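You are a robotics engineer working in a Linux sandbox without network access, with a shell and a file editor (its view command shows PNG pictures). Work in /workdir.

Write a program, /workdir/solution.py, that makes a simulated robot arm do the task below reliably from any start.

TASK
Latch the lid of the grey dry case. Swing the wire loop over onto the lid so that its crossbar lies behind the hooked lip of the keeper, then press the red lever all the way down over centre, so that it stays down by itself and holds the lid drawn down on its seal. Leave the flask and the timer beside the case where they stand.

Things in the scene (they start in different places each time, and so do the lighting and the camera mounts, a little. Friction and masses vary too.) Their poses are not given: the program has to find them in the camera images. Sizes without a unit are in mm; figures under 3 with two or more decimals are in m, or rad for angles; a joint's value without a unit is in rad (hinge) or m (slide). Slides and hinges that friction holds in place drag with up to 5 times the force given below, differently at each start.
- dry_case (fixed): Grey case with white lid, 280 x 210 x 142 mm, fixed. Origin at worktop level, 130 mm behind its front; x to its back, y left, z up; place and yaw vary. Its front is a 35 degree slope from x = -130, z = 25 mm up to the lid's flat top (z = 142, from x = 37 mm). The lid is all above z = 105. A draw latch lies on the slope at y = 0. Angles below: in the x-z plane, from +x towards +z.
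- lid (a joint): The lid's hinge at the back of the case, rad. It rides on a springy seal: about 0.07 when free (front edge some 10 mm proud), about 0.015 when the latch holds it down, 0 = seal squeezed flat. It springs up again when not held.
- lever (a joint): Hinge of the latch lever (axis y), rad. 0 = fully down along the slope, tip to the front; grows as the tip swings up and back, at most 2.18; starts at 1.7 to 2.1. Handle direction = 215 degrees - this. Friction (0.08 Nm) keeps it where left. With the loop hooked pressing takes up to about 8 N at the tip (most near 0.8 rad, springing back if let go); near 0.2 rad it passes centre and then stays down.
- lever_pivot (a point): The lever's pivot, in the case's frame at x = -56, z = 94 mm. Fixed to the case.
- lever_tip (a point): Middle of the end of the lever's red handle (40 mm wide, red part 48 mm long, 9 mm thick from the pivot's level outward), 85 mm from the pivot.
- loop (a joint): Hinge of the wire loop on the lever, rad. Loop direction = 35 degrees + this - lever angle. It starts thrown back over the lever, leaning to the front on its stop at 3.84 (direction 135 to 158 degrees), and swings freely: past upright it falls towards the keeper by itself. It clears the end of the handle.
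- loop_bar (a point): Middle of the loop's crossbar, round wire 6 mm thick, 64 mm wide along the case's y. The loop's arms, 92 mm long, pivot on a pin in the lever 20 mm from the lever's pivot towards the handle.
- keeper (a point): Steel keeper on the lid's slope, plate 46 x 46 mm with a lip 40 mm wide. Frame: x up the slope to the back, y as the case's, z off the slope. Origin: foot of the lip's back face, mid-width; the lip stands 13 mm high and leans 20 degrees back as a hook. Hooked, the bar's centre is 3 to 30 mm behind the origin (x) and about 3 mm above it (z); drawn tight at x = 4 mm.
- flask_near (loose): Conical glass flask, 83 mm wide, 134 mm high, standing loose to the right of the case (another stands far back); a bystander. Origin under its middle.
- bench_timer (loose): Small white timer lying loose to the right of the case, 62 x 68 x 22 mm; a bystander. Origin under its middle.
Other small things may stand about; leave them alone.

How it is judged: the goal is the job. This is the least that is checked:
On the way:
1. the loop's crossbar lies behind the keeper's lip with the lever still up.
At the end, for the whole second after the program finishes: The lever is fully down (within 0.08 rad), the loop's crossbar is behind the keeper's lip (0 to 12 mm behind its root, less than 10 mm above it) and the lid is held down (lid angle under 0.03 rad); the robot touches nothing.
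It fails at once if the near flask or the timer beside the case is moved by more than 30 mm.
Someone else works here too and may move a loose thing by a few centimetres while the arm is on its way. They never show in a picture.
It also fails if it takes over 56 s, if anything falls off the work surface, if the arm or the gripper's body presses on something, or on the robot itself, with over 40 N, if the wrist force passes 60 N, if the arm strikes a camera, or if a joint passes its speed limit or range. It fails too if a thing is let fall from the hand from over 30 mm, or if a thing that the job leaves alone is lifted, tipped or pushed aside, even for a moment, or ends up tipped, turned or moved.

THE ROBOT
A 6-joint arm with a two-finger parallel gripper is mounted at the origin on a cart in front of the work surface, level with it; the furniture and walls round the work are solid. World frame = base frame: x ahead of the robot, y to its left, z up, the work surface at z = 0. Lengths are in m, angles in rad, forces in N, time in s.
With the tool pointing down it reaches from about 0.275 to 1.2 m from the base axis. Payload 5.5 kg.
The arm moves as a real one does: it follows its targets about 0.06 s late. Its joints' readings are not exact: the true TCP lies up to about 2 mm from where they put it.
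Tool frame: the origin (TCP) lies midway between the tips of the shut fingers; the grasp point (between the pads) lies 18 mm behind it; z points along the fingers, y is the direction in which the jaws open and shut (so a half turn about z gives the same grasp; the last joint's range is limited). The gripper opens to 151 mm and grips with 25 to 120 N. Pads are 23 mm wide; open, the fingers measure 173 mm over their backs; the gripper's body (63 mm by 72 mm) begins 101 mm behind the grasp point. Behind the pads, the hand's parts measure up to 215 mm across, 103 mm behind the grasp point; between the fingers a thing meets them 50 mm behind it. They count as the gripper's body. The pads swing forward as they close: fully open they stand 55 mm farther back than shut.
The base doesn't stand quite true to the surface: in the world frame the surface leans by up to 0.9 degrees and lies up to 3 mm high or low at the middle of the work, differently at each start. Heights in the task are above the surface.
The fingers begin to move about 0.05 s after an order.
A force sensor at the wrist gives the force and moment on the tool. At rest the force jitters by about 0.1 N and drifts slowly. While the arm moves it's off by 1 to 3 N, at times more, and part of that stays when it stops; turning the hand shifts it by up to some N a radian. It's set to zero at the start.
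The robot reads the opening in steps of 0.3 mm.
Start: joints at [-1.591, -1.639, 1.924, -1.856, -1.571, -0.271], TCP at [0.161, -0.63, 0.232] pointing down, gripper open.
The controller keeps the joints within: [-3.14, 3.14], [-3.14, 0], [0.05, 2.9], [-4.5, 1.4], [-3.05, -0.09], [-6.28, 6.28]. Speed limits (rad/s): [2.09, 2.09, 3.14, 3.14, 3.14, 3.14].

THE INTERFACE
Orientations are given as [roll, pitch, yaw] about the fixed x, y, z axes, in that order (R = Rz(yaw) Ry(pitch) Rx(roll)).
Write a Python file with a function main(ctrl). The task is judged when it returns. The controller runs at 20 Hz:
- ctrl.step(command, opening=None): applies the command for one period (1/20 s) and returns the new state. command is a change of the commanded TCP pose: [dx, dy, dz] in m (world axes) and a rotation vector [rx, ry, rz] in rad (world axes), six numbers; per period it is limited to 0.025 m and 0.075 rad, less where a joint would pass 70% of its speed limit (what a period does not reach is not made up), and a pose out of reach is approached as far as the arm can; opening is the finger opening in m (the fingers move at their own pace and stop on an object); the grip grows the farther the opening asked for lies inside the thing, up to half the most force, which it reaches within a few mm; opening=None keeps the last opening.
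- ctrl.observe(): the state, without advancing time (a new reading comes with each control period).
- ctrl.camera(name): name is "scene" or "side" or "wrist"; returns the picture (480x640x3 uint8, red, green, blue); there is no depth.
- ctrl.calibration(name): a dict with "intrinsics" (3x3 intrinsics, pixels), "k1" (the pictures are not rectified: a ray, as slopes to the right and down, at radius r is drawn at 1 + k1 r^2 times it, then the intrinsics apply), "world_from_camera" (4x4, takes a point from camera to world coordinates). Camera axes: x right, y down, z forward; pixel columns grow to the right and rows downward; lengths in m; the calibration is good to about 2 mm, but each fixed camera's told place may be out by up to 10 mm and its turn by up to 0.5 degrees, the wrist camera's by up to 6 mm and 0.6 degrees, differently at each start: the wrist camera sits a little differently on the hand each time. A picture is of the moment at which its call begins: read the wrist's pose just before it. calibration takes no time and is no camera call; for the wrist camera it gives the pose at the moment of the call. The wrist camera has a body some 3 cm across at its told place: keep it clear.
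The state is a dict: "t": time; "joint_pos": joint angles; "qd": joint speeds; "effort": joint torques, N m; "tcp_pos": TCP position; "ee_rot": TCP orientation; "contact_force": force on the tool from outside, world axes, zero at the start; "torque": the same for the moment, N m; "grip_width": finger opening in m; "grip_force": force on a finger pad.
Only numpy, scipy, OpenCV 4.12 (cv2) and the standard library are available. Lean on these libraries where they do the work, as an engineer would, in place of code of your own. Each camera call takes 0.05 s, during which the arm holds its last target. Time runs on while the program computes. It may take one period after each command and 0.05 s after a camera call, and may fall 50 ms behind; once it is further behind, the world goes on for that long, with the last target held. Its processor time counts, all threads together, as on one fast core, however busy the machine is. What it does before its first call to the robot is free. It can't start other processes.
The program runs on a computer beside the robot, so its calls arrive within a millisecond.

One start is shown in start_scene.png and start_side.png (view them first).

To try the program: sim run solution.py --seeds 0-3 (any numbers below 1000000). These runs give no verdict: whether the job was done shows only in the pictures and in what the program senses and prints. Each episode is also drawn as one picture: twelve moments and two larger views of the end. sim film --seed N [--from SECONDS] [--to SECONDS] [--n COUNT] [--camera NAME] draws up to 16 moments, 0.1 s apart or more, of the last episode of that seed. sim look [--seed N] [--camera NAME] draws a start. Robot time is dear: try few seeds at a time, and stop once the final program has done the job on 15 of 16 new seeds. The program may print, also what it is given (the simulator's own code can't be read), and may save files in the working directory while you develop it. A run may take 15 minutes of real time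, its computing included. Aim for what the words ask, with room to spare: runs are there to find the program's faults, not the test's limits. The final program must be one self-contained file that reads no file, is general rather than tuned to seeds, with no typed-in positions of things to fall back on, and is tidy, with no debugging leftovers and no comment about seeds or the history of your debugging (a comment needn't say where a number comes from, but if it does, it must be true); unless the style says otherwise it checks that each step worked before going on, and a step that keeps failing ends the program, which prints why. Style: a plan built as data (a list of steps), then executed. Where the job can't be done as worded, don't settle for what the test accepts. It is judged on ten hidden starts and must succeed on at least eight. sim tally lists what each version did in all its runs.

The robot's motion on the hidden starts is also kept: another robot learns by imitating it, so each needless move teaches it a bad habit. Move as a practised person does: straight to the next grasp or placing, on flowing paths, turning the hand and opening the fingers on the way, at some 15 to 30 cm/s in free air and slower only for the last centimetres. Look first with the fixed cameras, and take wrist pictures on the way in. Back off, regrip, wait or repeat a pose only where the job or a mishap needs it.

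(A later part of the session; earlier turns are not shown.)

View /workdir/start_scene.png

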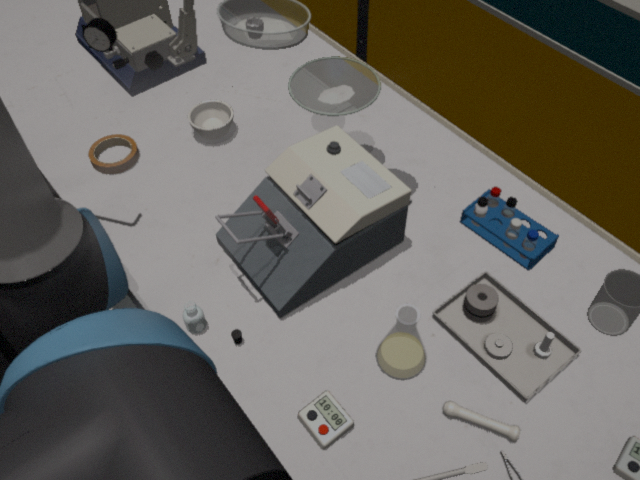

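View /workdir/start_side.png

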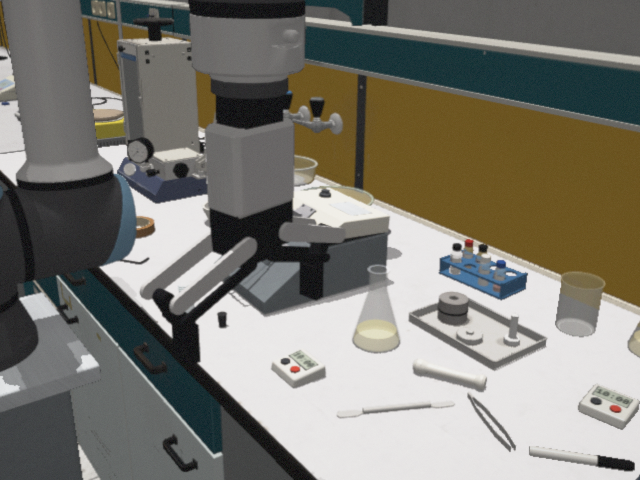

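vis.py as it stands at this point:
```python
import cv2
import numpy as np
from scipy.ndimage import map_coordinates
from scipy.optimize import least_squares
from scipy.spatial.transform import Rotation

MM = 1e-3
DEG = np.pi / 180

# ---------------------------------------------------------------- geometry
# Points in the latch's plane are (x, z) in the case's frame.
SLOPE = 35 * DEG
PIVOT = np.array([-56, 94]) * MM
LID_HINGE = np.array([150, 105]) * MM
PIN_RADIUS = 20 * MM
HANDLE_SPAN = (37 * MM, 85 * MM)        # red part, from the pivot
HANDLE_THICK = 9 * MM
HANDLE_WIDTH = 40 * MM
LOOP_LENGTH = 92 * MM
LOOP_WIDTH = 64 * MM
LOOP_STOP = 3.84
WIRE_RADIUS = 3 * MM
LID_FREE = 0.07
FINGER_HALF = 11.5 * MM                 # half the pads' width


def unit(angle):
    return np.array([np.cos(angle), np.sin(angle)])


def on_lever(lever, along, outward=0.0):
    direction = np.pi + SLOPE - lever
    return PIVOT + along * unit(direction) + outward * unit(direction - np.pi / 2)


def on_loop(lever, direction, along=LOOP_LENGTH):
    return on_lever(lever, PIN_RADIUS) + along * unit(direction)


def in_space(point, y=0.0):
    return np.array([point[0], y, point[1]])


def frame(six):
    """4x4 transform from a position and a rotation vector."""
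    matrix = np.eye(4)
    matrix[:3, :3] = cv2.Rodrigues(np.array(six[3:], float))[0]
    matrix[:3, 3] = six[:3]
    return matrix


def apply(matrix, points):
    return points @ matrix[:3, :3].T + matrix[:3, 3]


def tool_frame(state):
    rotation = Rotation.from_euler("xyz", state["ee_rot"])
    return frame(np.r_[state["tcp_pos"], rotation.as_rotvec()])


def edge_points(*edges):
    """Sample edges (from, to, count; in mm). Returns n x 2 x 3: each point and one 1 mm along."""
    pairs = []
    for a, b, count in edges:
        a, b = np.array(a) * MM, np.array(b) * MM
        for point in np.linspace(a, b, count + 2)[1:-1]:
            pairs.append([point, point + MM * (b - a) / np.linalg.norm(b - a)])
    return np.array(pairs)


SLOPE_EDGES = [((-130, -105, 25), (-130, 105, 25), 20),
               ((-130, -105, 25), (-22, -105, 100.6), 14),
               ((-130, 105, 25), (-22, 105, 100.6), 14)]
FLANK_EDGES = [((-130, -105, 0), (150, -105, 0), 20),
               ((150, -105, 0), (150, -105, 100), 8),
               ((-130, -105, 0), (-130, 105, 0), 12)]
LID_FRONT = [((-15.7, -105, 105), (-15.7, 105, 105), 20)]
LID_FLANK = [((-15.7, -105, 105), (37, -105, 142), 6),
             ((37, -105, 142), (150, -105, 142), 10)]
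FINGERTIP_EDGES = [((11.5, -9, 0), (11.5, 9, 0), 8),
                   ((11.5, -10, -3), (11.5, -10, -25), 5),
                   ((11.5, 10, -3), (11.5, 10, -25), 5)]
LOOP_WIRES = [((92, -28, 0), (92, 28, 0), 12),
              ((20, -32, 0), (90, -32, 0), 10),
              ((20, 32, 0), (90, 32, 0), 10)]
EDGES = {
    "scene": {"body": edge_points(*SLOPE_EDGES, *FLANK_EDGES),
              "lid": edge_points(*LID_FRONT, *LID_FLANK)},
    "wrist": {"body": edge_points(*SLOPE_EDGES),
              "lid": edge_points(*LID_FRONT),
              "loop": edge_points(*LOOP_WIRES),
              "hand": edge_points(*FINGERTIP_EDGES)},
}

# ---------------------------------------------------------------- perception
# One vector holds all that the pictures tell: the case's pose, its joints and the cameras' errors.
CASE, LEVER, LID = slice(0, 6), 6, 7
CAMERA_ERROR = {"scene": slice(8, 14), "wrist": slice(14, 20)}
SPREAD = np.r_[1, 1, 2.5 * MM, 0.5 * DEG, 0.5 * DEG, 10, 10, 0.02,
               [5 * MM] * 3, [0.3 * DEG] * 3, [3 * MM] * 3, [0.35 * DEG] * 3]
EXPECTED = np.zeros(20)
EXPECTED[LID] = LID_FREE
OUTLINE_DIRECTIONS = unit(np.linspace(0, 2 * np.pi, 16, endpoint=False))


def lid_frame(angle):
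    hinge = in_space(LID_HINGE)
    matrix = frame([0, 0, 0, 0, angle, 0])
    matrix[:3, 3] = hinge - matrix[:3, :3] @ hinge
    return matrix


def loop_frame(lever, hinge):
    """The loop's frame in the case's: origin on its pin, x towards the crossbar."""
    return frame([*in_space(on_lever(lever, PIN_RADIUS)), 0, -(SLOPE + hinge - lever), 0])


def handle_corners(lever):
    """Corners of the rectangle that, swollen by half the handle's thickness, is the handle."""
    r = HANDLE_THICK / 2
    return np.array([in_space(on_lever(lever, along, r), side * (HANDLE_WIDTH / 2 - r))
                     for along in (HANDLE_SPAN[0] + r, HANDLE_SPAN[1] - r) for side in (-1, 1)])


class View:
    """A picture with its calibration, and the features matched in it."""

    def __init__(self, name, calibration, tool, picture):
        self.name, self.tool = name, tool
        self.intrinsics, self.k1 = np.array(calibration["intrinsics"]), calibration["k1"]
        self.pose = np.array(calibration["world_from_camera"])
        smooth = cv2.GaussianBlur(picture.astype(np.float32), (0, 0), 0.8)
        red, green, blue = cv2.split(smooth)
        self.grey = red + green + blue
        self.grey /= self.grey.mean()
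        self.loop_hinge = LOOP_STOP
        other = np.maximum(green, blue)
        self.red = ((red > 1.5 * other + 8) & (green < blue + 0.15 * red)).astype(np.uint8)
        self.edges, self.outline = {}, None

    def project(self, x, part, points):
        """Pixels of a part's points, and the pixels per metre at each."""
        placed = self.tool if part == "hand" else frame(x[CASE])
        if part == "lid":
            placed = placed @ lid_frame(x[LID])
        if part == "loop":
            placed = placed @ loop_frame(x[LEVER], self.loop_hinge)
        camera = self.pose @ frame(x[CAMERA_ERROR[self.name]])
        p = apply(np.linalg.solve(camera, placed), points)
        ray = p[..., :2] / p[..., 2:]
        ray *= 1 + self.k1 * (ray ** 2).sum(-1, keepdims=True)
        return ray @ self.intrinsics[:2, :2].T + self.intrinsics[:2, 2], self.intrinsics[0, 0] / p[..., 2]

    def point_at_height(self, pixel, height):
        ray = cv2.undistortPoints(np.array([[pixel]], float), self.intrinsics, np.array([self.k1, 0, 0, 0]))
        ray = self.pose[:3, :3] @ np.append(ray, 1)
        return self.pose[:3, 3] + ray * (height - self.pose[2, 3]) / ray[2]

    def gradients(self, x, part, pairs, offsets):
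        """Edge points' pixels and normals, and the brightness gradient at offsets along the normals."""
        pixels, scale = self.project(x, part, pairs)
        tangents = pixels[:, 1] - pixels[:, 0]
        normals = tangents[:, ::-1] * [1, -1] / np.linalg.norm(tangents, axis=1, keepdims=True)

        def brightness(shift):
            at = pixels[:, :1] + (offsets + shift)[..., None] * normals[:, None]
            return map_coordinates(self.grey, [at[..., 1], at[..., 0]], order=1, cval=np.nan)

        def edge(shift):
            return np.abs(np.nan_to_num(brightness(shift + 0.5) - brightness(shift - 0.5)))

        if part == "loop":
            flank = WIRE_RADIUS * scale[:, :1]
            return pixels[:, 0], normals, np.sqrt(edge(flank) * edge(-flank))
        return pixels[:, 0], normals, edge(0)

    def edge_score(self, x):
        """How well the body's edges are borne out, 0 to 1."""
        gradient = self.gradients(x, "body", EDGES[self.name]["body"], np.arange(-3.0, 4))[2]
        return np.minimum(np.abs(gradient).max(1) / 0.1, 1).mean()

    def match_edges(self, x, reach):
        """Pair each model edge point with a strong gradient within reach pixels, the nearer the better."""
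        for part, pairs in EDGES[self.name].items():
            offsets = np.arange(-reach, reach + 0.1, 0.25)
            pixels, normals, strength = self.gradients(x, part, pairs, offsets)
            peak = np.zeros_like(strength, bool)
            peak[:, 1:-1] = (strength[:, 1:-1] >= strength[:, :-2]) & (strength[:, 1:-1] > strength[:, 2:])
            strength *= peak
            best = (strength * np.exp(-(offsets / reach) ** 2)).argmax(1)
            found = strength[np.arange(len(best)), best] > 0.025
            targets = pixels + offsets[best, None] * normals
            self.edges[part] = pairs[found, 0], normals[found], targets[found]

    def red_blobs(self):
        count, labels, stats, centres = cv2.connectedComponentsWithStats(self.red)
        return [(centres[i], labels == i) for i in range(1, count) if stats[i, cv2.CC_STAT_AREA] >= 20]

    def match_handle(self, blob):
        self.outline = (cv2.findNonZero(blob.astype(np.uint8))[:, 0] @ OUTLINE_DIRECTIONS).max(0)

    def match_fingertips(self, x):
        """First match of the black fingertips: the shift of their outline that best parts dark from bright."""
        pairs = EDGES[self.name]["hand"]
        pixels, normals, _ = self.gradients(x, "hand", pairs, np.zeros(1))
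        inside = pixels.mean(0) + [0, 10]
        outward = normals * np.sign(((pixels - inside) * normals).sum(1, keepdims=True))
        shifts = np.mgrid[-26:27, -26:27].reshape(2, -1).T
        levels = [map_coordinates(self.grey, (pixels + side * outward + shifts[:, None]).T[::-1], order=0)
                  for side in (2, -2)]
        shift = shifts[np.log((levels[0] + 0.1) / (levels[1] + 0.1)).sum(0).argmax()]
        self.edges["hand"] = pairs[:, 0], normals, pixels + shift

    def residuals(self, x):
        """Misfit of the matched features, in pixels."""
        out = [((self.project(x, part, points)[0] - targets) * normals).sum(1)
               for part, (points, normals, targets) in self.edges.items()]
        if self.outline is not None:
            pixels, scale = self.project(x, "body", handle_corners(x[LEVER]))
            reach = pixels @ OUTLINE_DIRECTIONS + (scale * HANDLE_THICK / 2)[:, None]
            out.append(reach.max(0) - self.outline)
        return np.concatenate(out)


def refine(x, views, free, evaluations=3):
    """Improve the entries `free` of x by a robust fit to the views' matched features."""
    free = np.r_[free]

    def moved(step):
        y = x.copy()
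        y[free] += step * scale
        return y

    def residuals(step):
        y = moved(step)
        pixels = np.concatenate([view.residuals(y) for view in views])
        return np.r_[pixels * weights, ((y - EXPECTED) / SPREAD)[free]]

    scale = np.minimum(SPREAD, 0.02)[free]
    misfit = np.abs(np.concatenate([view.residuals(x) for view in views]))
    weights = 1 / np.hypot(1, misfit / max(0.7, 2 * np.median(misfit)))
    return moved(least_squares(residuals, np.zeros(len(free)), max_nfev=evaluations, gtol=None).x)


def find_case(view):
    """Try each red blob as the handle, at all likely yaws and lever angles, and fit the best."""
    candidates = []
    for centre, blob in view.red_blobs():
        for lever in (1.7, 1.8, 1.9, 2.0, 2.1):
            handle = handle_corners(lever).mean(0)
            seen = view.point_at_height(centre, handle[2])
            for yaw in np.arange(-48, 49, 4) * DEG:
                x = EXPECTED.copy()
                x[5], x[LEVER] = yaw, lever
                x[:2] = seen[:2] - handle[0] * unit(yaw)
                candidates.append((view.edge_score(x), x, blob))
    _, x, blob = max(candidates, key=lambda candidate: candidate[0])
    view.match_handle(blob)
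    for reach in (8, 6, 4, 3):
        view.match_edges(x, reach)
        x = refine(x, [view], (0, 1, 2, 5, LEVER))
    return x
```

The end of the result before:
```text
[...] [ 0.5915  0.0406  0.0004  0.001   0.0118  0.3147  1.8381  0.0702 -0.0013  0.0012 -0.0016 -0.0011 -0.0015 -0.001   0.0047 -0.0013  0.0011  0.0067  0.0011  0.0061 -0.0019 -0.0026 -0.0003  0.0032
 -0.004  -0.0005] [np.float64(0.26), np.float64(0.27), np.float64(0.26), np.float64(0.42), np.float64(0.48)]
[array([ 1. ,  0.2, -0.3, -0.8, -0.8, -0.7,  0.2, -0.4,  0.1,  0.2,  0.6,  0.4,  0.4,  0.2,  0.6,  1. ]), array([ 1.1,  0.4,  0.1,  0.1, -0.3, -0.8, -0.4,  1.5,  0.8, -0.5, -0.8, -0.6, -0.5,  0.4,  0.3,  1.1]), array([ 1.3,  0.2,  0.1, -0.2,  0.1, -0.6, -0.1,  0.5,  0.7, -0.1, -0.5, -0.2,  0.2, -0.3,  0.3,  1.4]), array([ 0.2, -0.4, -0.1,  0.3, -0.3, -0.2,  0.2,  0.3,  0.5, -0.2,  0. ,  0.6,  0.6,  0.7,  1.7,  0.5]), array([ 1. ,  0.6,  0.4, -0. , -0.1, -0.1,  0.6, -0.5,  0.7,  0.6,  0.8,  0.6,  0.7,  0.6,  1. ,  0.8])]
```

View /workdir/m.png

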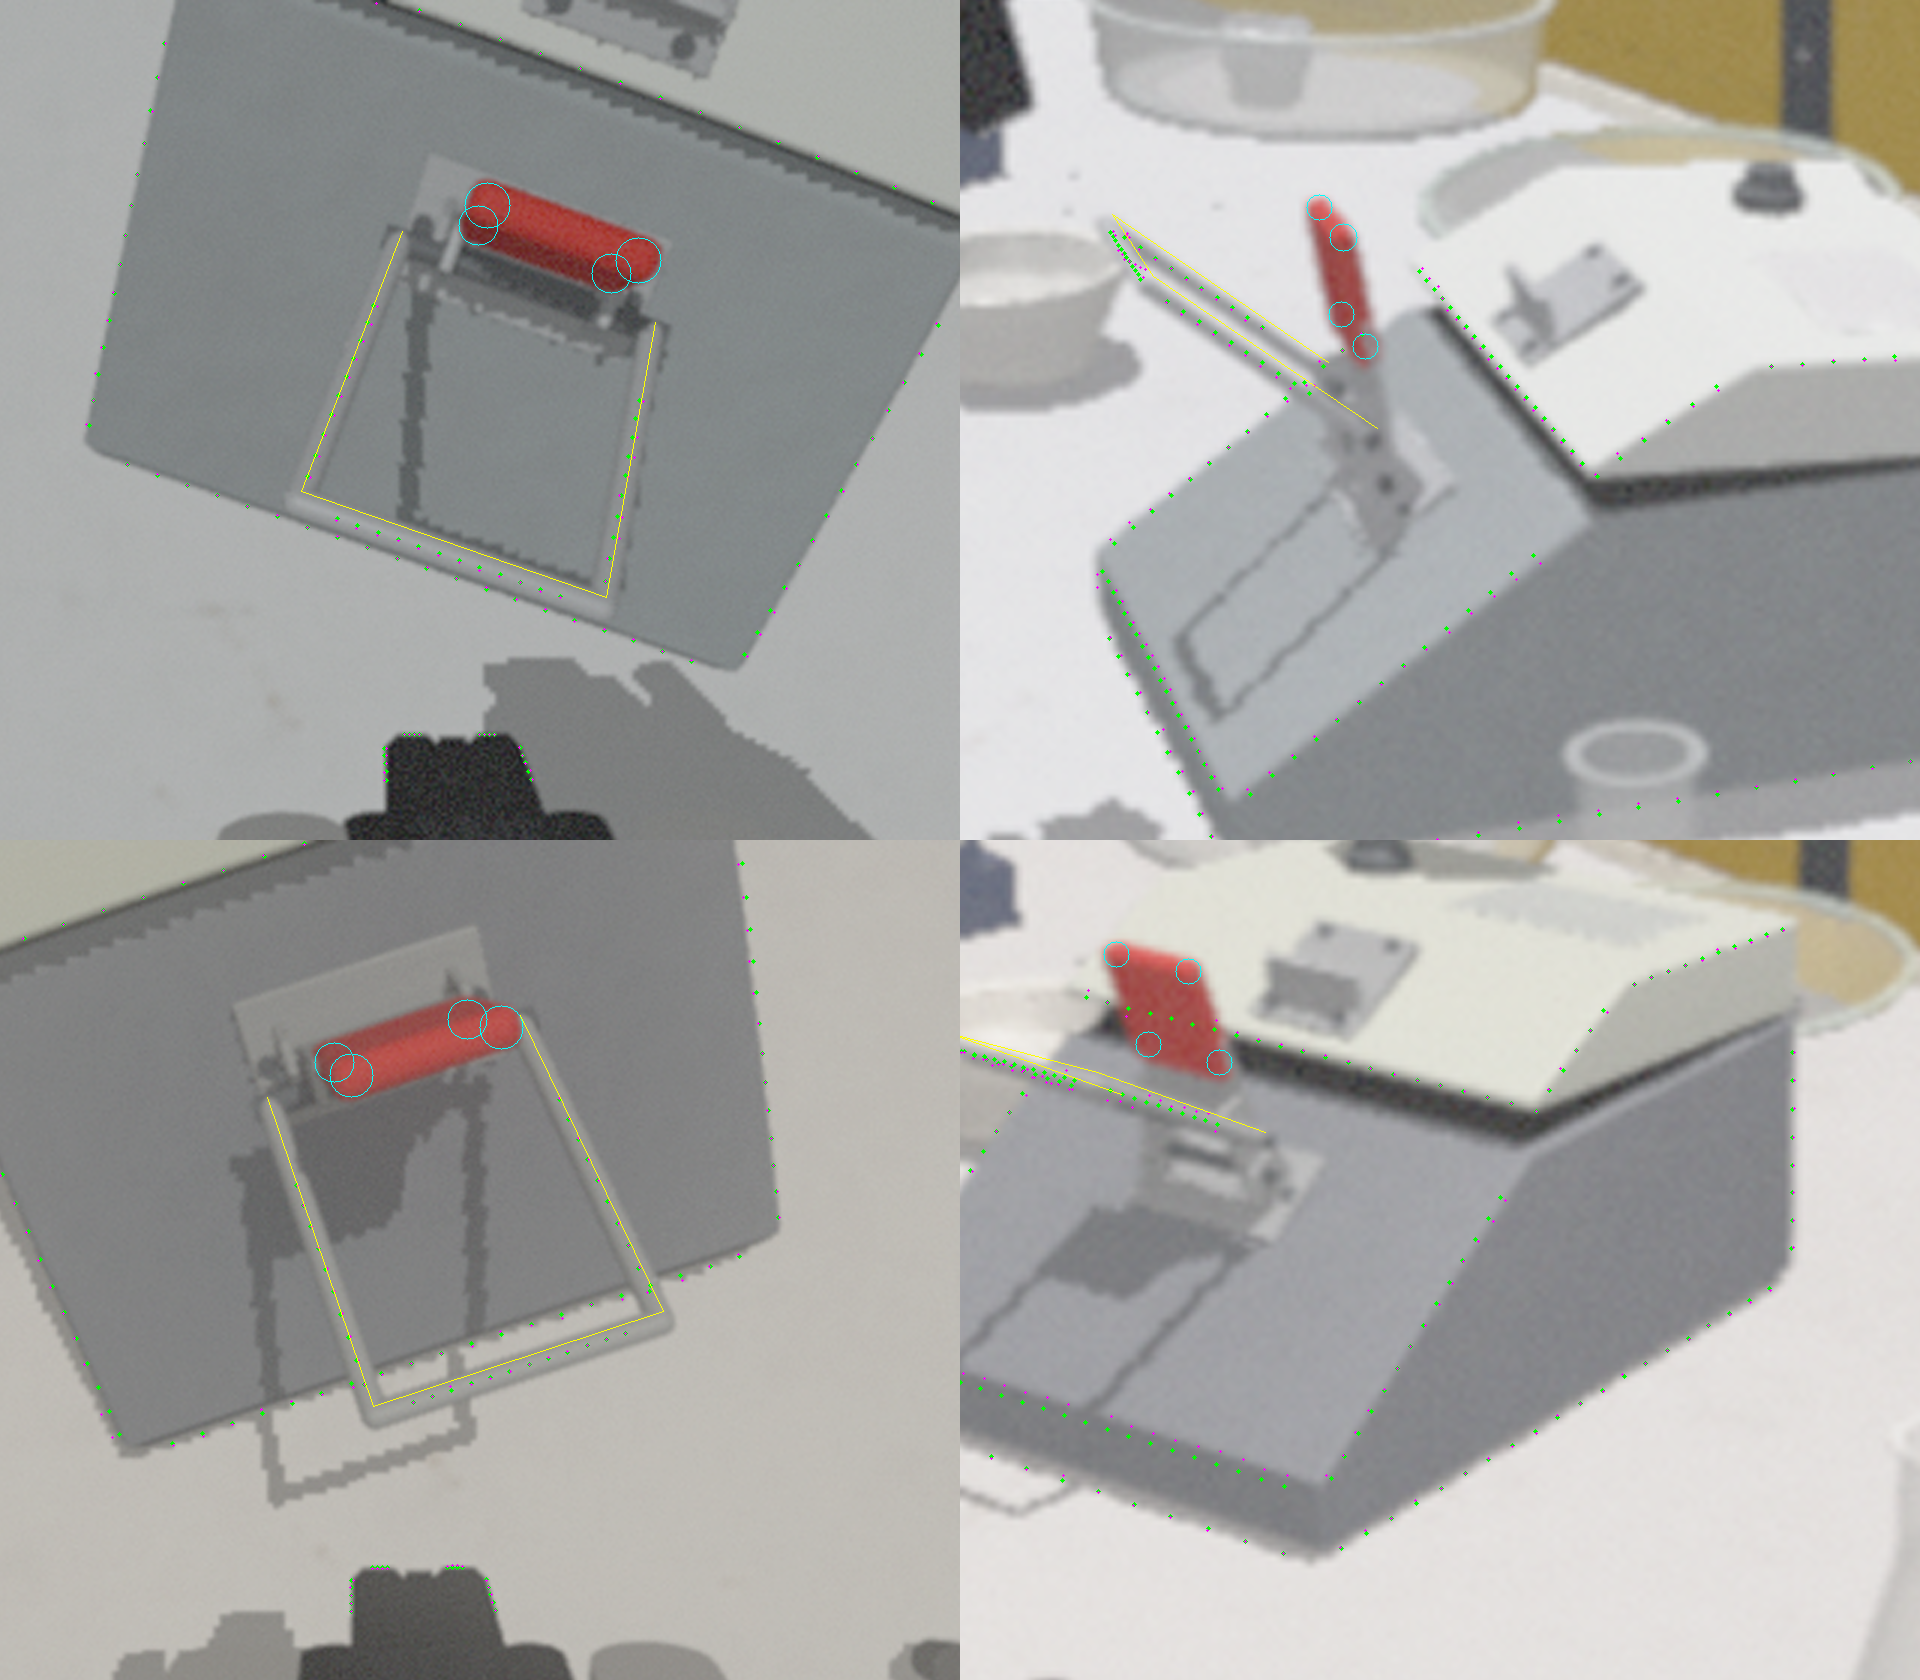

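```bash
cd /workdir; cat > solution.py <<'E'
"""Latch the dry case.

The shut fingertips scoop the wire loop over until it falls onto the keeper, drop in behind the
lever and roll it down onto its stop. The case is found by fitting a model of its edges to a scene
picture, and the fit is sharpened with wrist pictures taken on the way in.
"""
from collections import Counter, namedtuple

import cv2
import numpy as np
from scipy.interpolate import PchipInterpolator
from scipy.ndimage import map_coordinates
from scipy.optimize import least_squares
from scipy.spatial.transform import Rotation

MM = 1e-3
DEG = np.pi / 180

# ------------------------------------------------------------------------------------ geometry
# Points in the latch's plane are (x, z) in the case's frame.
SLOPE = 35 * DEG
PIVOT = np.array([-56, 94]) * MM
PIN = (20 * MM, -3 * MM)                # the loop's pin: along the lever, outward from it
HANDLE_SPAN = (37 * MM, 85 * MM)        # the red part, from the pivot
HANDLE_THICK = 9 * MM
HANDLE_WIDTH = 40 * MM
LEVER_MAX = 2.18
LOOP_LENGTH = 92 * MM
LOOP_STOP = 3.84
WIRE_RADIUS = 3 * MM
LID_HINGE = np.array([150, 105]) * MM
LID_FREE = 0.07
FINGER_HALF = 11.5 * MM                 # half the pads' width


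def unit(angle):
    return np.array([np.cos(angle), np.sin(angle)])


def in_space(point, y=0.0):
    return np.array([point[0], y, point[1]])


def lever_normal(lever):
    """Outward normal of the handle's pressing face."""
    return unit(np.pi / 2 + SLOPE - lever)


def on_lever(lever, along, outward):
    return PIVOT + along * unit(np.pi + SLOPE - lever) + outward * lever_normal(lever)


def thrown_back(lever):
    """The loop's direction while it leans on its stop."""
    return SLOPE + LOOP_STOP - lever


def frame(position, rotation_vector):
    matrix = np.eye(4)
    matrix[:3, :3] = cv2.Rodrigues(np.array(rotation_vector, float))[0]
    matrix[:3, 3] = position
    return matrix


def apply(matrix, points):
    return points @ matrix[:3, :3].T + matrix[:3, 3]


def lid_frame(angle):
    hinge = in_space(LID_HINGE)
    return frame(hinge, [0, angle, 0]) @ frame(-hinge, [0, 0, 0])


def loop_frame(lever, hinge):
    """The loop's frame in the case's: origin on its pin, x towards the crossbar."""
    return frame(in_space(on_lever(lever, *PIN)), [0, lever - SLOPE - hinge, 0])


def handle_corners(lever):
    """Corners of the rectangle that, swollen by half the handle's thickness, is the handle."""
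    r = HANDLE_THICK / 2
    return np.array([in_space(on_lever(lever, along, r), side * (HANDLE_WIDTH / 2 - r))
                     for along in (HANDLE_SPAN[0] + r, HANDLE_SPAN[1] - r) for side in (-1, 1)])


def edge_points(*edges):
    """Sample edges given as (from, to, count) in mm: each point, paired with one 1 mm along."""
    pairs = []
    for a, b, count in edges:
        a, b = np.array(a) * MM, np.array(b) * MM
        along = MM * (b - a) / np.linalg.norm(b - a)
        pairs += [[point, point + along] for point in np.linspace(a, b, count + 2)[1:-1]]
    return np.array(pairs)


# Edges as the cameras see them, in the frames of the case, the shut lid, the loop and the tool.
SLOPE_EDGES = [((-130, -100, 25), (-130, 100, 25), 20),
               ((-130, -104.5, 24), (-22, -104.5, 99.6), 14),
               ((-130, 104.5, 24), (-22, 104.5, 99.6), 14)]
FLANK_EDGES = [((-130, -102, 0), (150, -102, 0), 20),
               ((151, -102, 0), (151, -102, 100), 8),
               ((-130, -105, 0), (-130, 105, 0), 12)]
LID_FRONT = [((-10.5, -105, 108), (-10.5, 105, 108), 20)]
LID_FLANK = [((-10, -104, 105.5), (37, -104, 138.5), 6),
             ((37, -104, 138.5), (150, -104, 138.5), 10)]
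LOOP_WIRES = [((92, -28, 0), (92, 28, 0), 12),
              ((20, -32, 0), (90, -32, 0), 10),
              ((20, 32, 0), (90, 32, 0), 10)]
FINGERTIP_EDGES = [((11.5, -8, 0), (11.5, -4, 0), 4),
                   ((11.5, 4, 0), (11.5, 8, 0), 4),
                   ((11.5, -10.6, -3), (11.5, -10.6, -25), 5),
                   ((11.5, 10.6, -3), (11.5, 10.6, -25), 5)]
EDGES = {
    "scene": {"body": edge_points(*SLOPE_EDGES, *FLANK_EDGES),
              "lid": edge_points(*LID_FRONT, *LID_FLANK)},
    "wrist": {"body": edge_points(*SLOPE_EDGES),
              "lid": edge_points(*LID_FRONT),
              "loop": edge_points(*LOOP_WIRES),
              "hand": edge_points(*FINGERTIP_EDGES)},
}

# ---------------------------------------------------------------------------------- perception
# One vector, the model, holds the case's pose, its joints and the two cameras' mounting errors.
POSITION, TURN, LEVER, LID, LOOP = slice(0, 3), slice(3, 6), 6, 7, 8
X, Y, Z, YAW = 0, 1, 2, 5
CAMERA_SHIFT = {"scene": slice(9, 12), "wrist": slice(15, 18)}
CAMERA_TURN = {"scene": slice(12, 15), "wrist": slice(18, 21)}
EXPECTED = np.r_[np.zeros(7), LID_FREE, LOOP_STOP, np.zeros(12)]
SPREAD = np.r_[1, 1, 1.5 * MM, 0.3 * DEG, 0.3 * DEG, 10, 10, 0.003, 0.01,
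               [3 * MM] * 3, [0.2 * DEG] * 3, [2 * MM] * 3, [0.2 * DEG] * 3]
EVERYTHING = range(len(EXPECTED))
OUTLINE_DIRECTIONS = unit(np.linspace(0, 2 * np.pi, 16, endpoint=False))
FAINT_EDGE, CLEAR_EDGE = 0.02, 0.06     # brightness change per pixel, as a share of the mean


class Fault(Exception):
    """A step did not work."""


def case_frame(model):
    return frame(model[POSITION], model[TURN])


def changed(model, index, value):
    model = model.copy()
    model[index] = value
    return model


class View:
    """A picture with its calibration, and the features matched in it."""

    def __init__(self, ctrl, name):
        state, calibration = ctrl.observe(), ctrl.calibration(name)
        picture = cv2.GaussianBlur(ctrl.camera(name).astype(np.float32), (0, 0), 0.8)
        self.name = name
        self.tool = frame(state["tcp_pos"], Rotation.from_euler("xyz", state["ee_rot"]).as_rotvec())
        self.pose = np.array(calibration["world_from_camera"])
        self.intrinsics, self.k1 = np.array(calibration["intrinsics"]), calibration["k1"]
        red, green, blue = cv2.split(picture)
        self.grey = red + green + blue
        self.grey /= self.grey.mean()
        self.red = (red > 1.5 * np.maximum(green, blue) + 8) & (green < blue + 0.15 * red)
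        self.edges, self.outline = {}, None

    def camera_from(self, model):
        """Transforms into the camera's frame from the case's and from the tool's."""
        error = frame(model[CAMERA_SHIFT[self.name]], model[CAMERA_TURN[self.name]])
        from_world = np.linalg.inv(self.pose @ error)
        return from_world @ case_frame(model), from_world @ self.tool

    def project(self, model, part, points, transforms=None):
        """Pixels of a part's points, and the pixels per metre at each."""
        from_case, from_tool = transforms or self.camera_from(model)
        placed = from_tool if part == "hand" else from_case
        if part == "lid":
            placed = placed @ lid_frame(model[LID])
        elif part == "loop":
            placed = placed @ loop_frame(model[LEVER], model[LOOP])
        points = apply(placed, points)
        ray = points[..., :2] / points[..., 2:]
        ray *= 1 + self.k1 * (ray ** 2).sum(-1, keepdims=True)
        pixels = ray @ self.intrinsics[:2, :2].T + self.intrinsics[:2, 2]
        return pixels, self.intrinsics[0, 0] / points[..., 2]

    def point_at_height(self, pixel, height):
        distortion = np.array([self.k1, 0, 0, 0])
        slopes = cv2.undistortPoints(np.array([[pixel]], float), self.intrinsics, distortion)
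        ray = self.pose[:3, :3] @ np.append(slopes, 1)
        return self.pose[:3, 3] + ray * (height - self.pose[2, 3]) / ray[2]

    def brightness(self, pixels):
        return map_coordinates(self.grey, [pixels[..., 1], pixels[..., 0]], order=1, cval=np.nan)

    def edge_strengths(self, model, part, offsets):
        """A part's edge pixels, their normals, and the edge strength at offsets along those."""
        pixels, scale = self.project(model, part, EDGES[self.name][part])
        tangents = pixels[:, 1] - pixels[:, 0]
        normals = tangents[:, ::-1] * [1, -1] / np.linalg.norm(tangents, axis=1, keepdims=True)

        def gradient(aside):
            at = pixels[:, :1] + (offsets + aside)[..., None] * normals[:, None]
            half = normals[:, None] / 2
            return np.abs(np.nan_to_num(self.brightness(at + half) - self.brightness(at - half)))

        if part == "loop":              # a wire has an edge on either flank
            flank = WIRE_RADIUS * scale[:, :1]
            return pixels[:, 0], normals, np.sqrt(gradient(flank) * gradient(-flank))
        return pixels[:, 0], normals, gradient(0)

    def support(self, model, part, reach):
        """How well the picture bears out a part's edges to within reach pixels, from 0 to 1."""
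        strengths = self.edge_strengths(model, part, np.arange(-reach, reach + 1.0))[2]
        return np.minimum(strengths.max(1) / CLEAR_EDGE, 1).mean()

    def match_edges(self, model, reach, parts=None):
        """Pair each edge point with a strong edge within reach pixels, the nearer the better."""
        offsets = np.arange(-reach, reach + 0.1, 0.25)
        for part in parts or EDGES[self.name]:
            pixels, normals, strengths = self.edge_strengths(model, part, offsets)
            inner = strengths[:, 1:-1]
            peaks = inner * (inner >= strengths[:, :-2]) * (inner > strengths[:, 2:])
            peaks[peaks < FAINT_EDGE] = 0
            best = (peaks * np.exp(-(offsets[1:-1] / reach) ** 2)).argmax(1)
            targets = pixels + offsets[1:-1][best, None] * normals
            found = peaks.any(1)
            self.edges[part] = EDGES[self.name][part][found, 0], normals[found], targets[found]

    def match_fingertips(self, model):
        """Shift the black fingertips' outline to where it best parts dark from bright."""
        pixels, normals, _ = self.edge_strengths(model, "hand", np.zeros(1))
        outward = normals * np.sign(((pixels - pixels.mean(0)) * normals).sum(1, keepdims=True))
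        shifts = np.mgrid[-26:27, -26:27].reshape(2, -1).T
        outside, inside = (self.brightness(pixels + aside * outward + shifts[:, None]) + 0.1
                           for aside in (2, -2))
        shift = shifts[np.log(outside / inside).sum(1).argmax()]
        self.edges["hand"] = EDGES[self.name]["hand"][:, 0], normals, pixels + shift

    def red_blobs(self):
        """The pixels of each red patch."""
        contours, _ = cv2.findContours(self.red.astype(np.uint8), cv2.RETR_EXTERNAL,
                                       cv2.CHAIN_APPROX_NONE)
        blobs = [contour[:, 0] for contour in contours if len(contour) >= 16]
        if not blobs:
            raise Fault(f"no red handle in the {self.name} picture")
        return blobs

    def handle_outline(self, model, transforms=None):
        """How far the modelled handle reaches in each of the outline directions."""
        pixels, scale = self.project(model, "body", handle_corners(model[LEVER]), transforms)
        return (pixels @ OUTLINE_DIRECTIONS + scale[:, None] * HANDLE_THICK / 2).max(0)

    def match_handle(self, model):
        expected = self.handle_outline(model)
        self.outline = min(((blob @ OUTLINE_DIRECTIONS).max(0) for blob in self.red_blobs()),
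                           key=lambda outline: np.abs(outline - expected).sum())

    def misfit(self, model):
        """Distances of the matched features from the model's, in pixels."""
        transforms = self.camera_from(model)
        errors = [((self.project(model, part, points, transforms)[0] - targets) * normals).sum(1)
                  for part, (points, normals, targets) in self.edges.items()]
        return np.concatenate([self.handle_outline(model, transforms) - self.outline, *errors])


def refine(model, views, free):
    """One step of a robust fit of the model's free entries to the views' matched features."""
    free = list(free)
    scale = np.minimum(SPREAD, 0.02)[free]

    def misfit(trial):
        return np.concatenate([view.misfit(trial) for view in views])

    def stepped(step):
        return changed(model, free, model[free] + step * scale)

    def residuals(step):
        trial = stepped(step)
        return np.r_[misfit(trial) * weights, ((trial - EXPECTED) / SPREAD)[free]]

    errors = np.abs(misfit(model))
    weights = 1 / np.hypot(1, errors / max(0.7, 2 * np.median(errors)))
    jacobian = approx_fprime(np.zeros(len(free)), residuals, 1e-4)
    return stepped(np.linalg.lstsq(jacobian, -residuals(0), rcond=None)[0])


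def find_case(view):
    """Try each red patch as the handle, at a range of yaws and lever angles, and fit the best."""
    guesses = []
    for blob in view.red_blobs():
        for lever in np.linspace(1.7, 2.1, 5):
            handle = handle_corners(lever).mean(0)
            seen = view.point_at_height(blob.mean(0), handle[2])
            for yaw in np.arange(-48, 49, 4) * DEG:
                origin = seen[:2] - handle[0] * unit(yaw)
                guesses.append(changed(EXPECTED, [X, Y, YAW, LEVER], [*origin, yaw, lever]))
    model = max(guesses, key=lambda guess: view.support(guess, "body", 3))
    view.match_handle(model)
    for reach in (8, 8, 6, 6, 4, 4, 3, 3):
        view.match_edges(model, reach)
        model = refine(model, [view], (X, Y, Z, YAW, LEVER))
    return model


def sharpen(model, views):
    """Fit the model to all views, the last being new. Yields often, so the arm can keep moving."""
    views[-1].match_handle(model)
    views[-1].match_fingertips(model)
    yield model
    for reach in (None, None, 10, 6, 4, 3):
        if reach:
            for view in views:
                view.match_edges(model, reach if view is views[-1] else 4)
        model = refine(model, views, EVERYTHING)
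        yield model


def read_lever(model, view):
    """The model with the lever at the angle that the view shows."""
    outlines = np.array([(blob @ OUTLINE_DIRECTIONS).max(0) for blob in view.red_blobs()])
    trials = [changed(model, LEVER, lever) for lever in np.linspace(0, LEVER_MAX, 45)]
    model = min(trials, key=lambda trial: np.abs(view.handle_outline(trial) - outlines).sum(1).min())
    view.match_handle(model)
    return refine(model, [view], [LEVER])


def read_loop(model, view):
    """The loop's direction on the lid's side of upright, and how well the view bears it out."""
    directions = np.arange(5, 75, 1.5) * DEG
    supports = [view.support(changed(model, LOOP, direction - SLOPE + model[LEVER]), "loop", 1)
                for direction in directions]
    return directions[np.argmax(supports)], max(supports)


def read_lid(model, view):
    angles = np.arange(-0.01, 0.1, 0.004)
    strengths = [view.edge_strengths(changed(model, LID, angle), "lid", np.zeros(1))[2].mean()
                 for angle in angles]
    return angles[np.argmax(strengths)]


# -------------------------------------------------------------------------------------- motion
PERIOD = 0.05
ACCELERATION = 0.5
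TRAVEL_SPEED, NEAR_SPEED, WORK_SPEED, TOUCH_SPEED, SEAT_SPEED = 0.28, 0.16, 0.12, 0.06, 0.015
SCOOP_TILT = 14 * DEG                   # fingertips lean towards the case, to get under the bar
RELEASE = 78 * DEG                      # loop direction from which it falls by itself
PRESS_RADIUS = 73 * MM                  # where the fingertips' front corner meets the handle
SEAT_FORCE, JAM_FORCE = 16.0, 32.0

# A point of a path, in the case's frame, with the hand's tilt and the speed there.
Knot = namedtuple("Knot", "point tilt speed")


def hand_rotation(tilt):
    """In the case's frame: fingers down, jaws along y, the camera on the side of the lid."""
    return Rotation.from_euler("xy", [np.pi, -tilt])


def against_loop(lever, direction, depth, tilt, gap=0.0):
    """TCP with the side of the fingers against the crossbar, which lies depth above their tips."""
    bar = on_lever(lever, *PIN) + LOOP_LENGTH * unit(direction)
    return in_space(bar - (WIRE_RADIUS + FINGER_HALF + gap) * unit(tilt)
                    + depth * unit(tilt - np.pi / 2))


def against_lever(lever, gap=0.0):
    """TCP of upright fingers that roll on the handle, first on their front corner, then the back."""
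    if lever > SLOPE:
        return in_space(on_lever(lever, PRESS_RADIUS, HANDLE_THICK + gap) + [FINGER_HALF, 0])
    corner = on_lever(lever, PRESS_RADIUS - 2 * FINGER_HALF, HANDLE_THICK + gap)
    return in_space(corner - [FINGER_HALF, 0])


def before_loop(lever):
    return against_loop(lever, thrown_back(lever), 31 * MM, SCOOP_TILT, gap=14 * MM)


def timing(points, limits, first, last):
    """Times at closely spaced points, within speed limits, braking for bends and for the end."""
    lengths = np.linalg.norm(np.diff(points, axis=0), axis=1) + 1e-9
    headings = np.diff(points, axis=0) / lengths[:, None]
    bends = np.linalg.norm(np.diff(headings, axis=0), axis=1) / lengths[1:] + 1e-9
    squared = np.minimum(limits ** 2, np.r_[first ** 2, 2 * ACCELERATION / bends, last ** 2])
    gain = 2 * ACCELERATION * np.r_[0, np.cumsum(lengths)]
    squared = np.minimum.accumulate(squared - gain) + gain
    squared = np.minimum.accumulate((squared + gain)[::-1])[::-1] - gain
    speeds = np.sqrt(np.maximum(squared, 1e-8))
    return np.r_[0, np.cumsum(2 * lengths / (speeds[1:] + speeds[:-1]))]


class Arm:
    """Keeps the commanded pose and moves it along smooth paths, with the fingers shut."""

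    def __init__(self, ctrl):
        self.ctrl, self.state = ctrl, ctrl.observe()
        self.position = np.array(self.state["tcp_pos"])
        self.rotation = Rotation.from_euler("xyz", self.state["ee_rot"])
        self.speed = 0.0

    def force(self):
        return np.array(self.state["contact_force"])

    def command(self, position, rotation):
        shift = position - self.position
        turn = (rotation * self.rotation.inv()).as_rotvec()
        self.state = self.ctrl.step(np.r_[shift, turn], opening=0.0)
        self.position, self.rotation = position, rotation
        self.speed = np.linalg.norm(shift) / PERIOD

    def wait(self, seconds):
        for _ in range(round(seconds / PERIOD)):
            self.command(self.position, self.rotation)

    def path(self, case, knots, end_speed=0.0):
        """World poses, one per period, from the commanded pose through the knots."""
        case_rotation = Rotation.from_matrix(case[:3, :3])
        points = np.array([apply(np.linalg.inv(case), self.position)] + [k.point for k in knots])
        final = case_rotation * hand_rotation(knots[-1].tilt)
        turns = [(rotation * final.inv()).as_rotvec() for rotation in
                 [self.rotation] + [case_rotation * hand_rotation(k.tilt) for k in knots]]
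        marks = np.r_[0, np.cumsum(np.linalg.norm(np.diff(points, axis=0), axis=1) + 1e-6)]
        curve = PchipInterpolator(marks, np.c_[points, turns])
        fine = np.linspace(0, marks[-1], 400)
        limits = np.interp(fine, marks[1:], [k.speed for k in knots])
        times = timing(curve(fine)[:, :3], limits, self.speed, end_speed)
        ticks = np.linspace(0, times[-1], int(np.ceil(times[-1] / PERIOD)) + 1)[1:]
        poses = curve(np.interp(ticks, times, fine))
        return list(zip(apply(case, poses[:, :3]), Rotation.from_rotvec(poses[:, 3:]) * final))


# --------------------------------------------------------------------------------------- steps
class Job:
    """The actions and checks that the plan is made of."""

    def __init__(self, ctrl):
        self.ctrl, self.arm = ctrl, Arm(ctrl)
        self.model, self.views = None, []

    def path(self, knots, end_speed=0.0):
        return self.arm.path(case_frame(self.model), knots, end_speed)

    def move(self, knots, end_speed=0.0):
        for pose in self.path(knots, end_speed):
            self.arm.command(*pose)

    def hand(self):
        """The commanded TCP in the case's frame."""
        return apply(np.linalg.inv(case_frame(self.model)), self.arm.position)

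    def locate(self):
        self.views = [View(self.ctrl, "scene")]
        self.model = find_case(self.views[0])

    def check_fit(self):
        view = self.views[-1]
        if view.support(self.model, "body", 3) < 0.5 or np.median(np.abs(view.misfit(self.model))) > 1.5:
            raise Fault(f"the case's model does not fit the {view.name} picture")

    def reach(self):
        """Go to the front of the loop, taking wrist pictures and steering by them on the way."""
        def goal():
            return apply(case_frame(self.model), before_loop(self.model[LEVER]))

        start, end = self.hand(), before_loop(self.model[LEVER])
        heading = (end - start)[:2] / np.linalg.norm((end - start)[:2])
        cruise = np.r_[end[:2] - 0.17 * heading, 0.23]      # above all that stands about
        poses = self.path([Knot(cruise, SCOOP_TILT, TRAVEL_SPEED),
                           Knot(end + np.array([-12, -42, 38]) * MM, SCOOP_TILT, NEAR_SPEED),
                           Knot(end, SCOOP_TILT, TOUCH_SPEED)], TOUCH_SPEED)
        planned, correction = goal(), np.zeros(3)
        picture_distances, fitting = [0.22, 0.11], iter(())
        for position, rotation in poses:
            correction += 0.25 * (goal() - planned - correction)
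            self.arm.command(position + correction, rotation)
            model = next(fitting, None)
            if model is not None:
                self.model = model
            elif picture_distances and np.linalg.norm(position - planned) < picture_distances[0]:
                picture_distances.pop(0)
                self.views.append(View(self.ctrl, "wrist"))
                fitting = sharpen(self.model, self.views)
        for self.model in fitting:
            pass

    def swing_loop(self):
        """Scoop the crossbar up and past upright, then drop in behind the lever."""
        lever = self.model[LEVER]
        start = thrown_back(lever)
        knots = []
        for direction in np.linspace(start, RELEASE, 9):
            depth = np.interp(direction, [115 * DEG, start], [12 * MM, 24 * MM])
            tilt = np.interp(direction, [RELEASE, start], [0, SCOOP_TILT])
            knots.append(Knot(against_loop(lever, direction, depth, tilt), tilt,
                              WORK_SPEED if knots else TOUCH_SPEED))
        corner = in_space(on_lever(lever, HANDLE_SPAN[1] + 4 * MM, HANDLE_THICK + 10 * MM))
        corner[0] = max(corner[0] + FINGER_HALF, knots[-1].point[0] + 5 * MM)
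        knots += [Knot(corner, 0, WORK_SPEED), Knot(against_lever(lever, 8 * MM), 0, TOUCH_SPEED)]
        self.push(knots, TOUCH_SPEED)

    def push(self, knots, end_speed=0.0, arrived=lambda force: False):
        """Follow a path in contact, until its end or until the force says so."""
        rest = self.arm.force()
        for pose in self.path(knots, end_speed):
            self.arm.command(*pose)
            force = case_frame(self.model)[:3, :3].T @ (self.arm.force() - rest)
            if arrived(force):
                return
            if np.linalg.norm(force) > JAM_FORCE:
                raise Fault(f"the fingers met {np.linalg.norm(force):.0f} N")

    def check_hooked(self):
        view = View(self.ctrl, "wrist")
        direction, support = read_loop(self.model, view)
        print("loop", direction / DEG, support)

    def press_lever(self):
        """Roll the lever down, slowly at the last, until it is felt to sit on its stop."""
        def seated(force):
            near = (self.hand() - against_lever(0)) @ normal < 8 * MM
            return near and force @ normal > SEAT_FORCE

        normal = in_space(lever_normal(0))
        angles = np.linspace(self.model[LEVER], -0.14, 24)
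        speeds = np.interp(angles, [0.08, 0.5], [SEAT_SPEED, WORK_SPEED])
        speeds[0] = min(speeds[0], TOUCH_SPEED)
        self.push([Knot(against_lever(angle), 0, speed) for angle, speed in zip(angles, speeds)],
                  SEAT_SPEED, seated)

    def withdraw(self):
        self.arm.speed = 0.0
        self.move([Knot(self.hand() + np.array([-20, 0, 70]) * MM, 0, NEAR_SPEED)])

    def check_latched(self):
        wrist, scene = View(self.ctrl, "wrist"), View(self.ctrl, "scene")
        self.model = read_lever(self.model, scene)
        print("lever", self.model[LEVER], "loop", read_loop(self.model, wrist), "lid", read_lid(self.model, scene))


def main(ctrl):
    job = Job(ctrl)
    for f in (job.locate, job.check_fit, job.reach, job.check_fit, job.swing_loop, job.check_hooked, job.press_lever, job.withdraw, job.check_latched):
        f()
        print(f.__name__, ctrl.observe()["t"], job.model[:9].round(4))
E
sed -i 's/import least_squares/import approx_fprime/' solution.py
cat > mkdev.sh <<'E'
cp solution.py dev.py
cat >> dev.py <<'F'

_main=main
def main(ctrl):
    import pickle,time,os
    np.set_printoptions(precision=4,suppress=True,linewidth=200)
    V=[];S=[];J=[]
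    class C:
        def observe(s): return ctrl.observe()
        def calibration(s,n): return ctrl.calibration(n)
        def camera(s,n):
            st,c=ctrl.observe(),ctrl.calibration(n);im=ctrl.camera(n);V.append((n,st,c,im));return im
        def step(s,c,opening=None):
            st=ctrl.step(c,opening);S.append((c,st));return st
    i0=Job.__init__
    def i1(s,c): i0(s,c);J.append(s)
    Job.__init__=i1
    try: _main(C())
    finally:
        os.makedirs('d2',exist_ok=True)
        tag=int(abs(V[0][2]['world_from_camera'][0][3])*1e6)
        pickle.dump((V,S,J[0].model),open('d2/%d.pkl'%tag,'wb'));print('tag',tag,J[0].model)
F
E
cat > t5.py <<'E'
import pickle,glob,time
from solution import *
np.set_printoptions(precision=4,suppress=True,linewidth=200)
class Rep:
    def __init__(s,v): s.v=v
    def observe(s): return s.v[1]
    def calibration(s,n): return s.v[2]
    def camera(s,n): return s.v[3]
mk=lambda v:View(Rep(v),v[0])
if __name__=='__main__':
 for f in sorted(glob.glob('d1/*')):
    V=pickle.load(open(f,'rb'));t=time.time();views=[mk(V[0])];m=find_case(views[0]);print(m,time.time()-t)
    for i in (4,6):
        views.append(mk(V[i]));T=[time.time()]
        for m in sharpen(m,views): T.append(time.time())
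        print(m,np.diff(T),[np.median(abs(v.misfit(m))).round(2) for v in views],views[-1].support(m,'body',3))
E
OMP_NUM_THREADS=1 python3 t5.py
```

```text
[ 0.5994 -0.0785  0.0033  0.      0.     -0.3478  2.052   0.07    3.84    0.      0.      0.      0.      0.      0.      0.      0.      0.      0.      0.      0.    ] 0.08698201179504395
[ 0.5986 -0.079   0.0011  0.0105  0.0023 -0.3359  2.0363  0.0702  3.8452  0.0001  0.0014  0.0047 -0.0015  0.0004 -0.0051 -0.0009 -0.004   0.0007 -0.0003  0.0027  0.0042] [0.0033 0.0057 0.0055 0.0101 0.0094 0.009  0.0088] [np.float64(0.49), np.float64(0.25)] 0.9903984
[ 0.5986 -0.0803  0.002   0.0112  0.0003 -0.3365  2.0418  0.0688  3.8494  0.0004  0.0018  0.0053 -0.0015  0.0007 -0.0057 -0.001  -0.0043  0.0017 -0.0015  0.0037  0.0074] [0.0031 0.0094 0.0092 0.0151 0.015  0.0147 0.0144] [np.float64(0.49), np.float64(0.29), np.float64(0.42)] 1.0
[ 0.5977  0.0418 -0.0003  0.      0.      0.3098  1.8412  0.07    3.84    0.      0.      0.      0.      0.      0.      0.      0.      0.      0.      0.      0.    ] 0.08039999008178711
[ 0.5899  0.0391  0.0012 -0.0008  0.0081  0.3152  1.8503  0.0699  3.8298 -0.0013  0.0005 -0.0034 -0.0027 -0.0022 -0.0013  0.0047 -0.0018  0.0024  0.0043  0.0012  0.001 ] [0.0035 0.0059 0.0058 0.0103 0.0097 0.0093 0.0093] [np.float64(0.27), np.float64(0.47)] 1.0
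[ 0.5919  0.0416  0.0003  0.0021  0.015   0.316   1.8337  0.0722  3.8343 -0.0004 -0.     -0.0028 -0.0016 -0.0025  0.0003  0.0055 -0.0005  0.001   0.0101 -0.0024  0.0044] [0.0032 0.0097 0.0095 0.0148 0.0145 0.0156 0.0152] [np.float64(0.27), np.float64(0.47), np.float64(0.4)] 0.9367997
```

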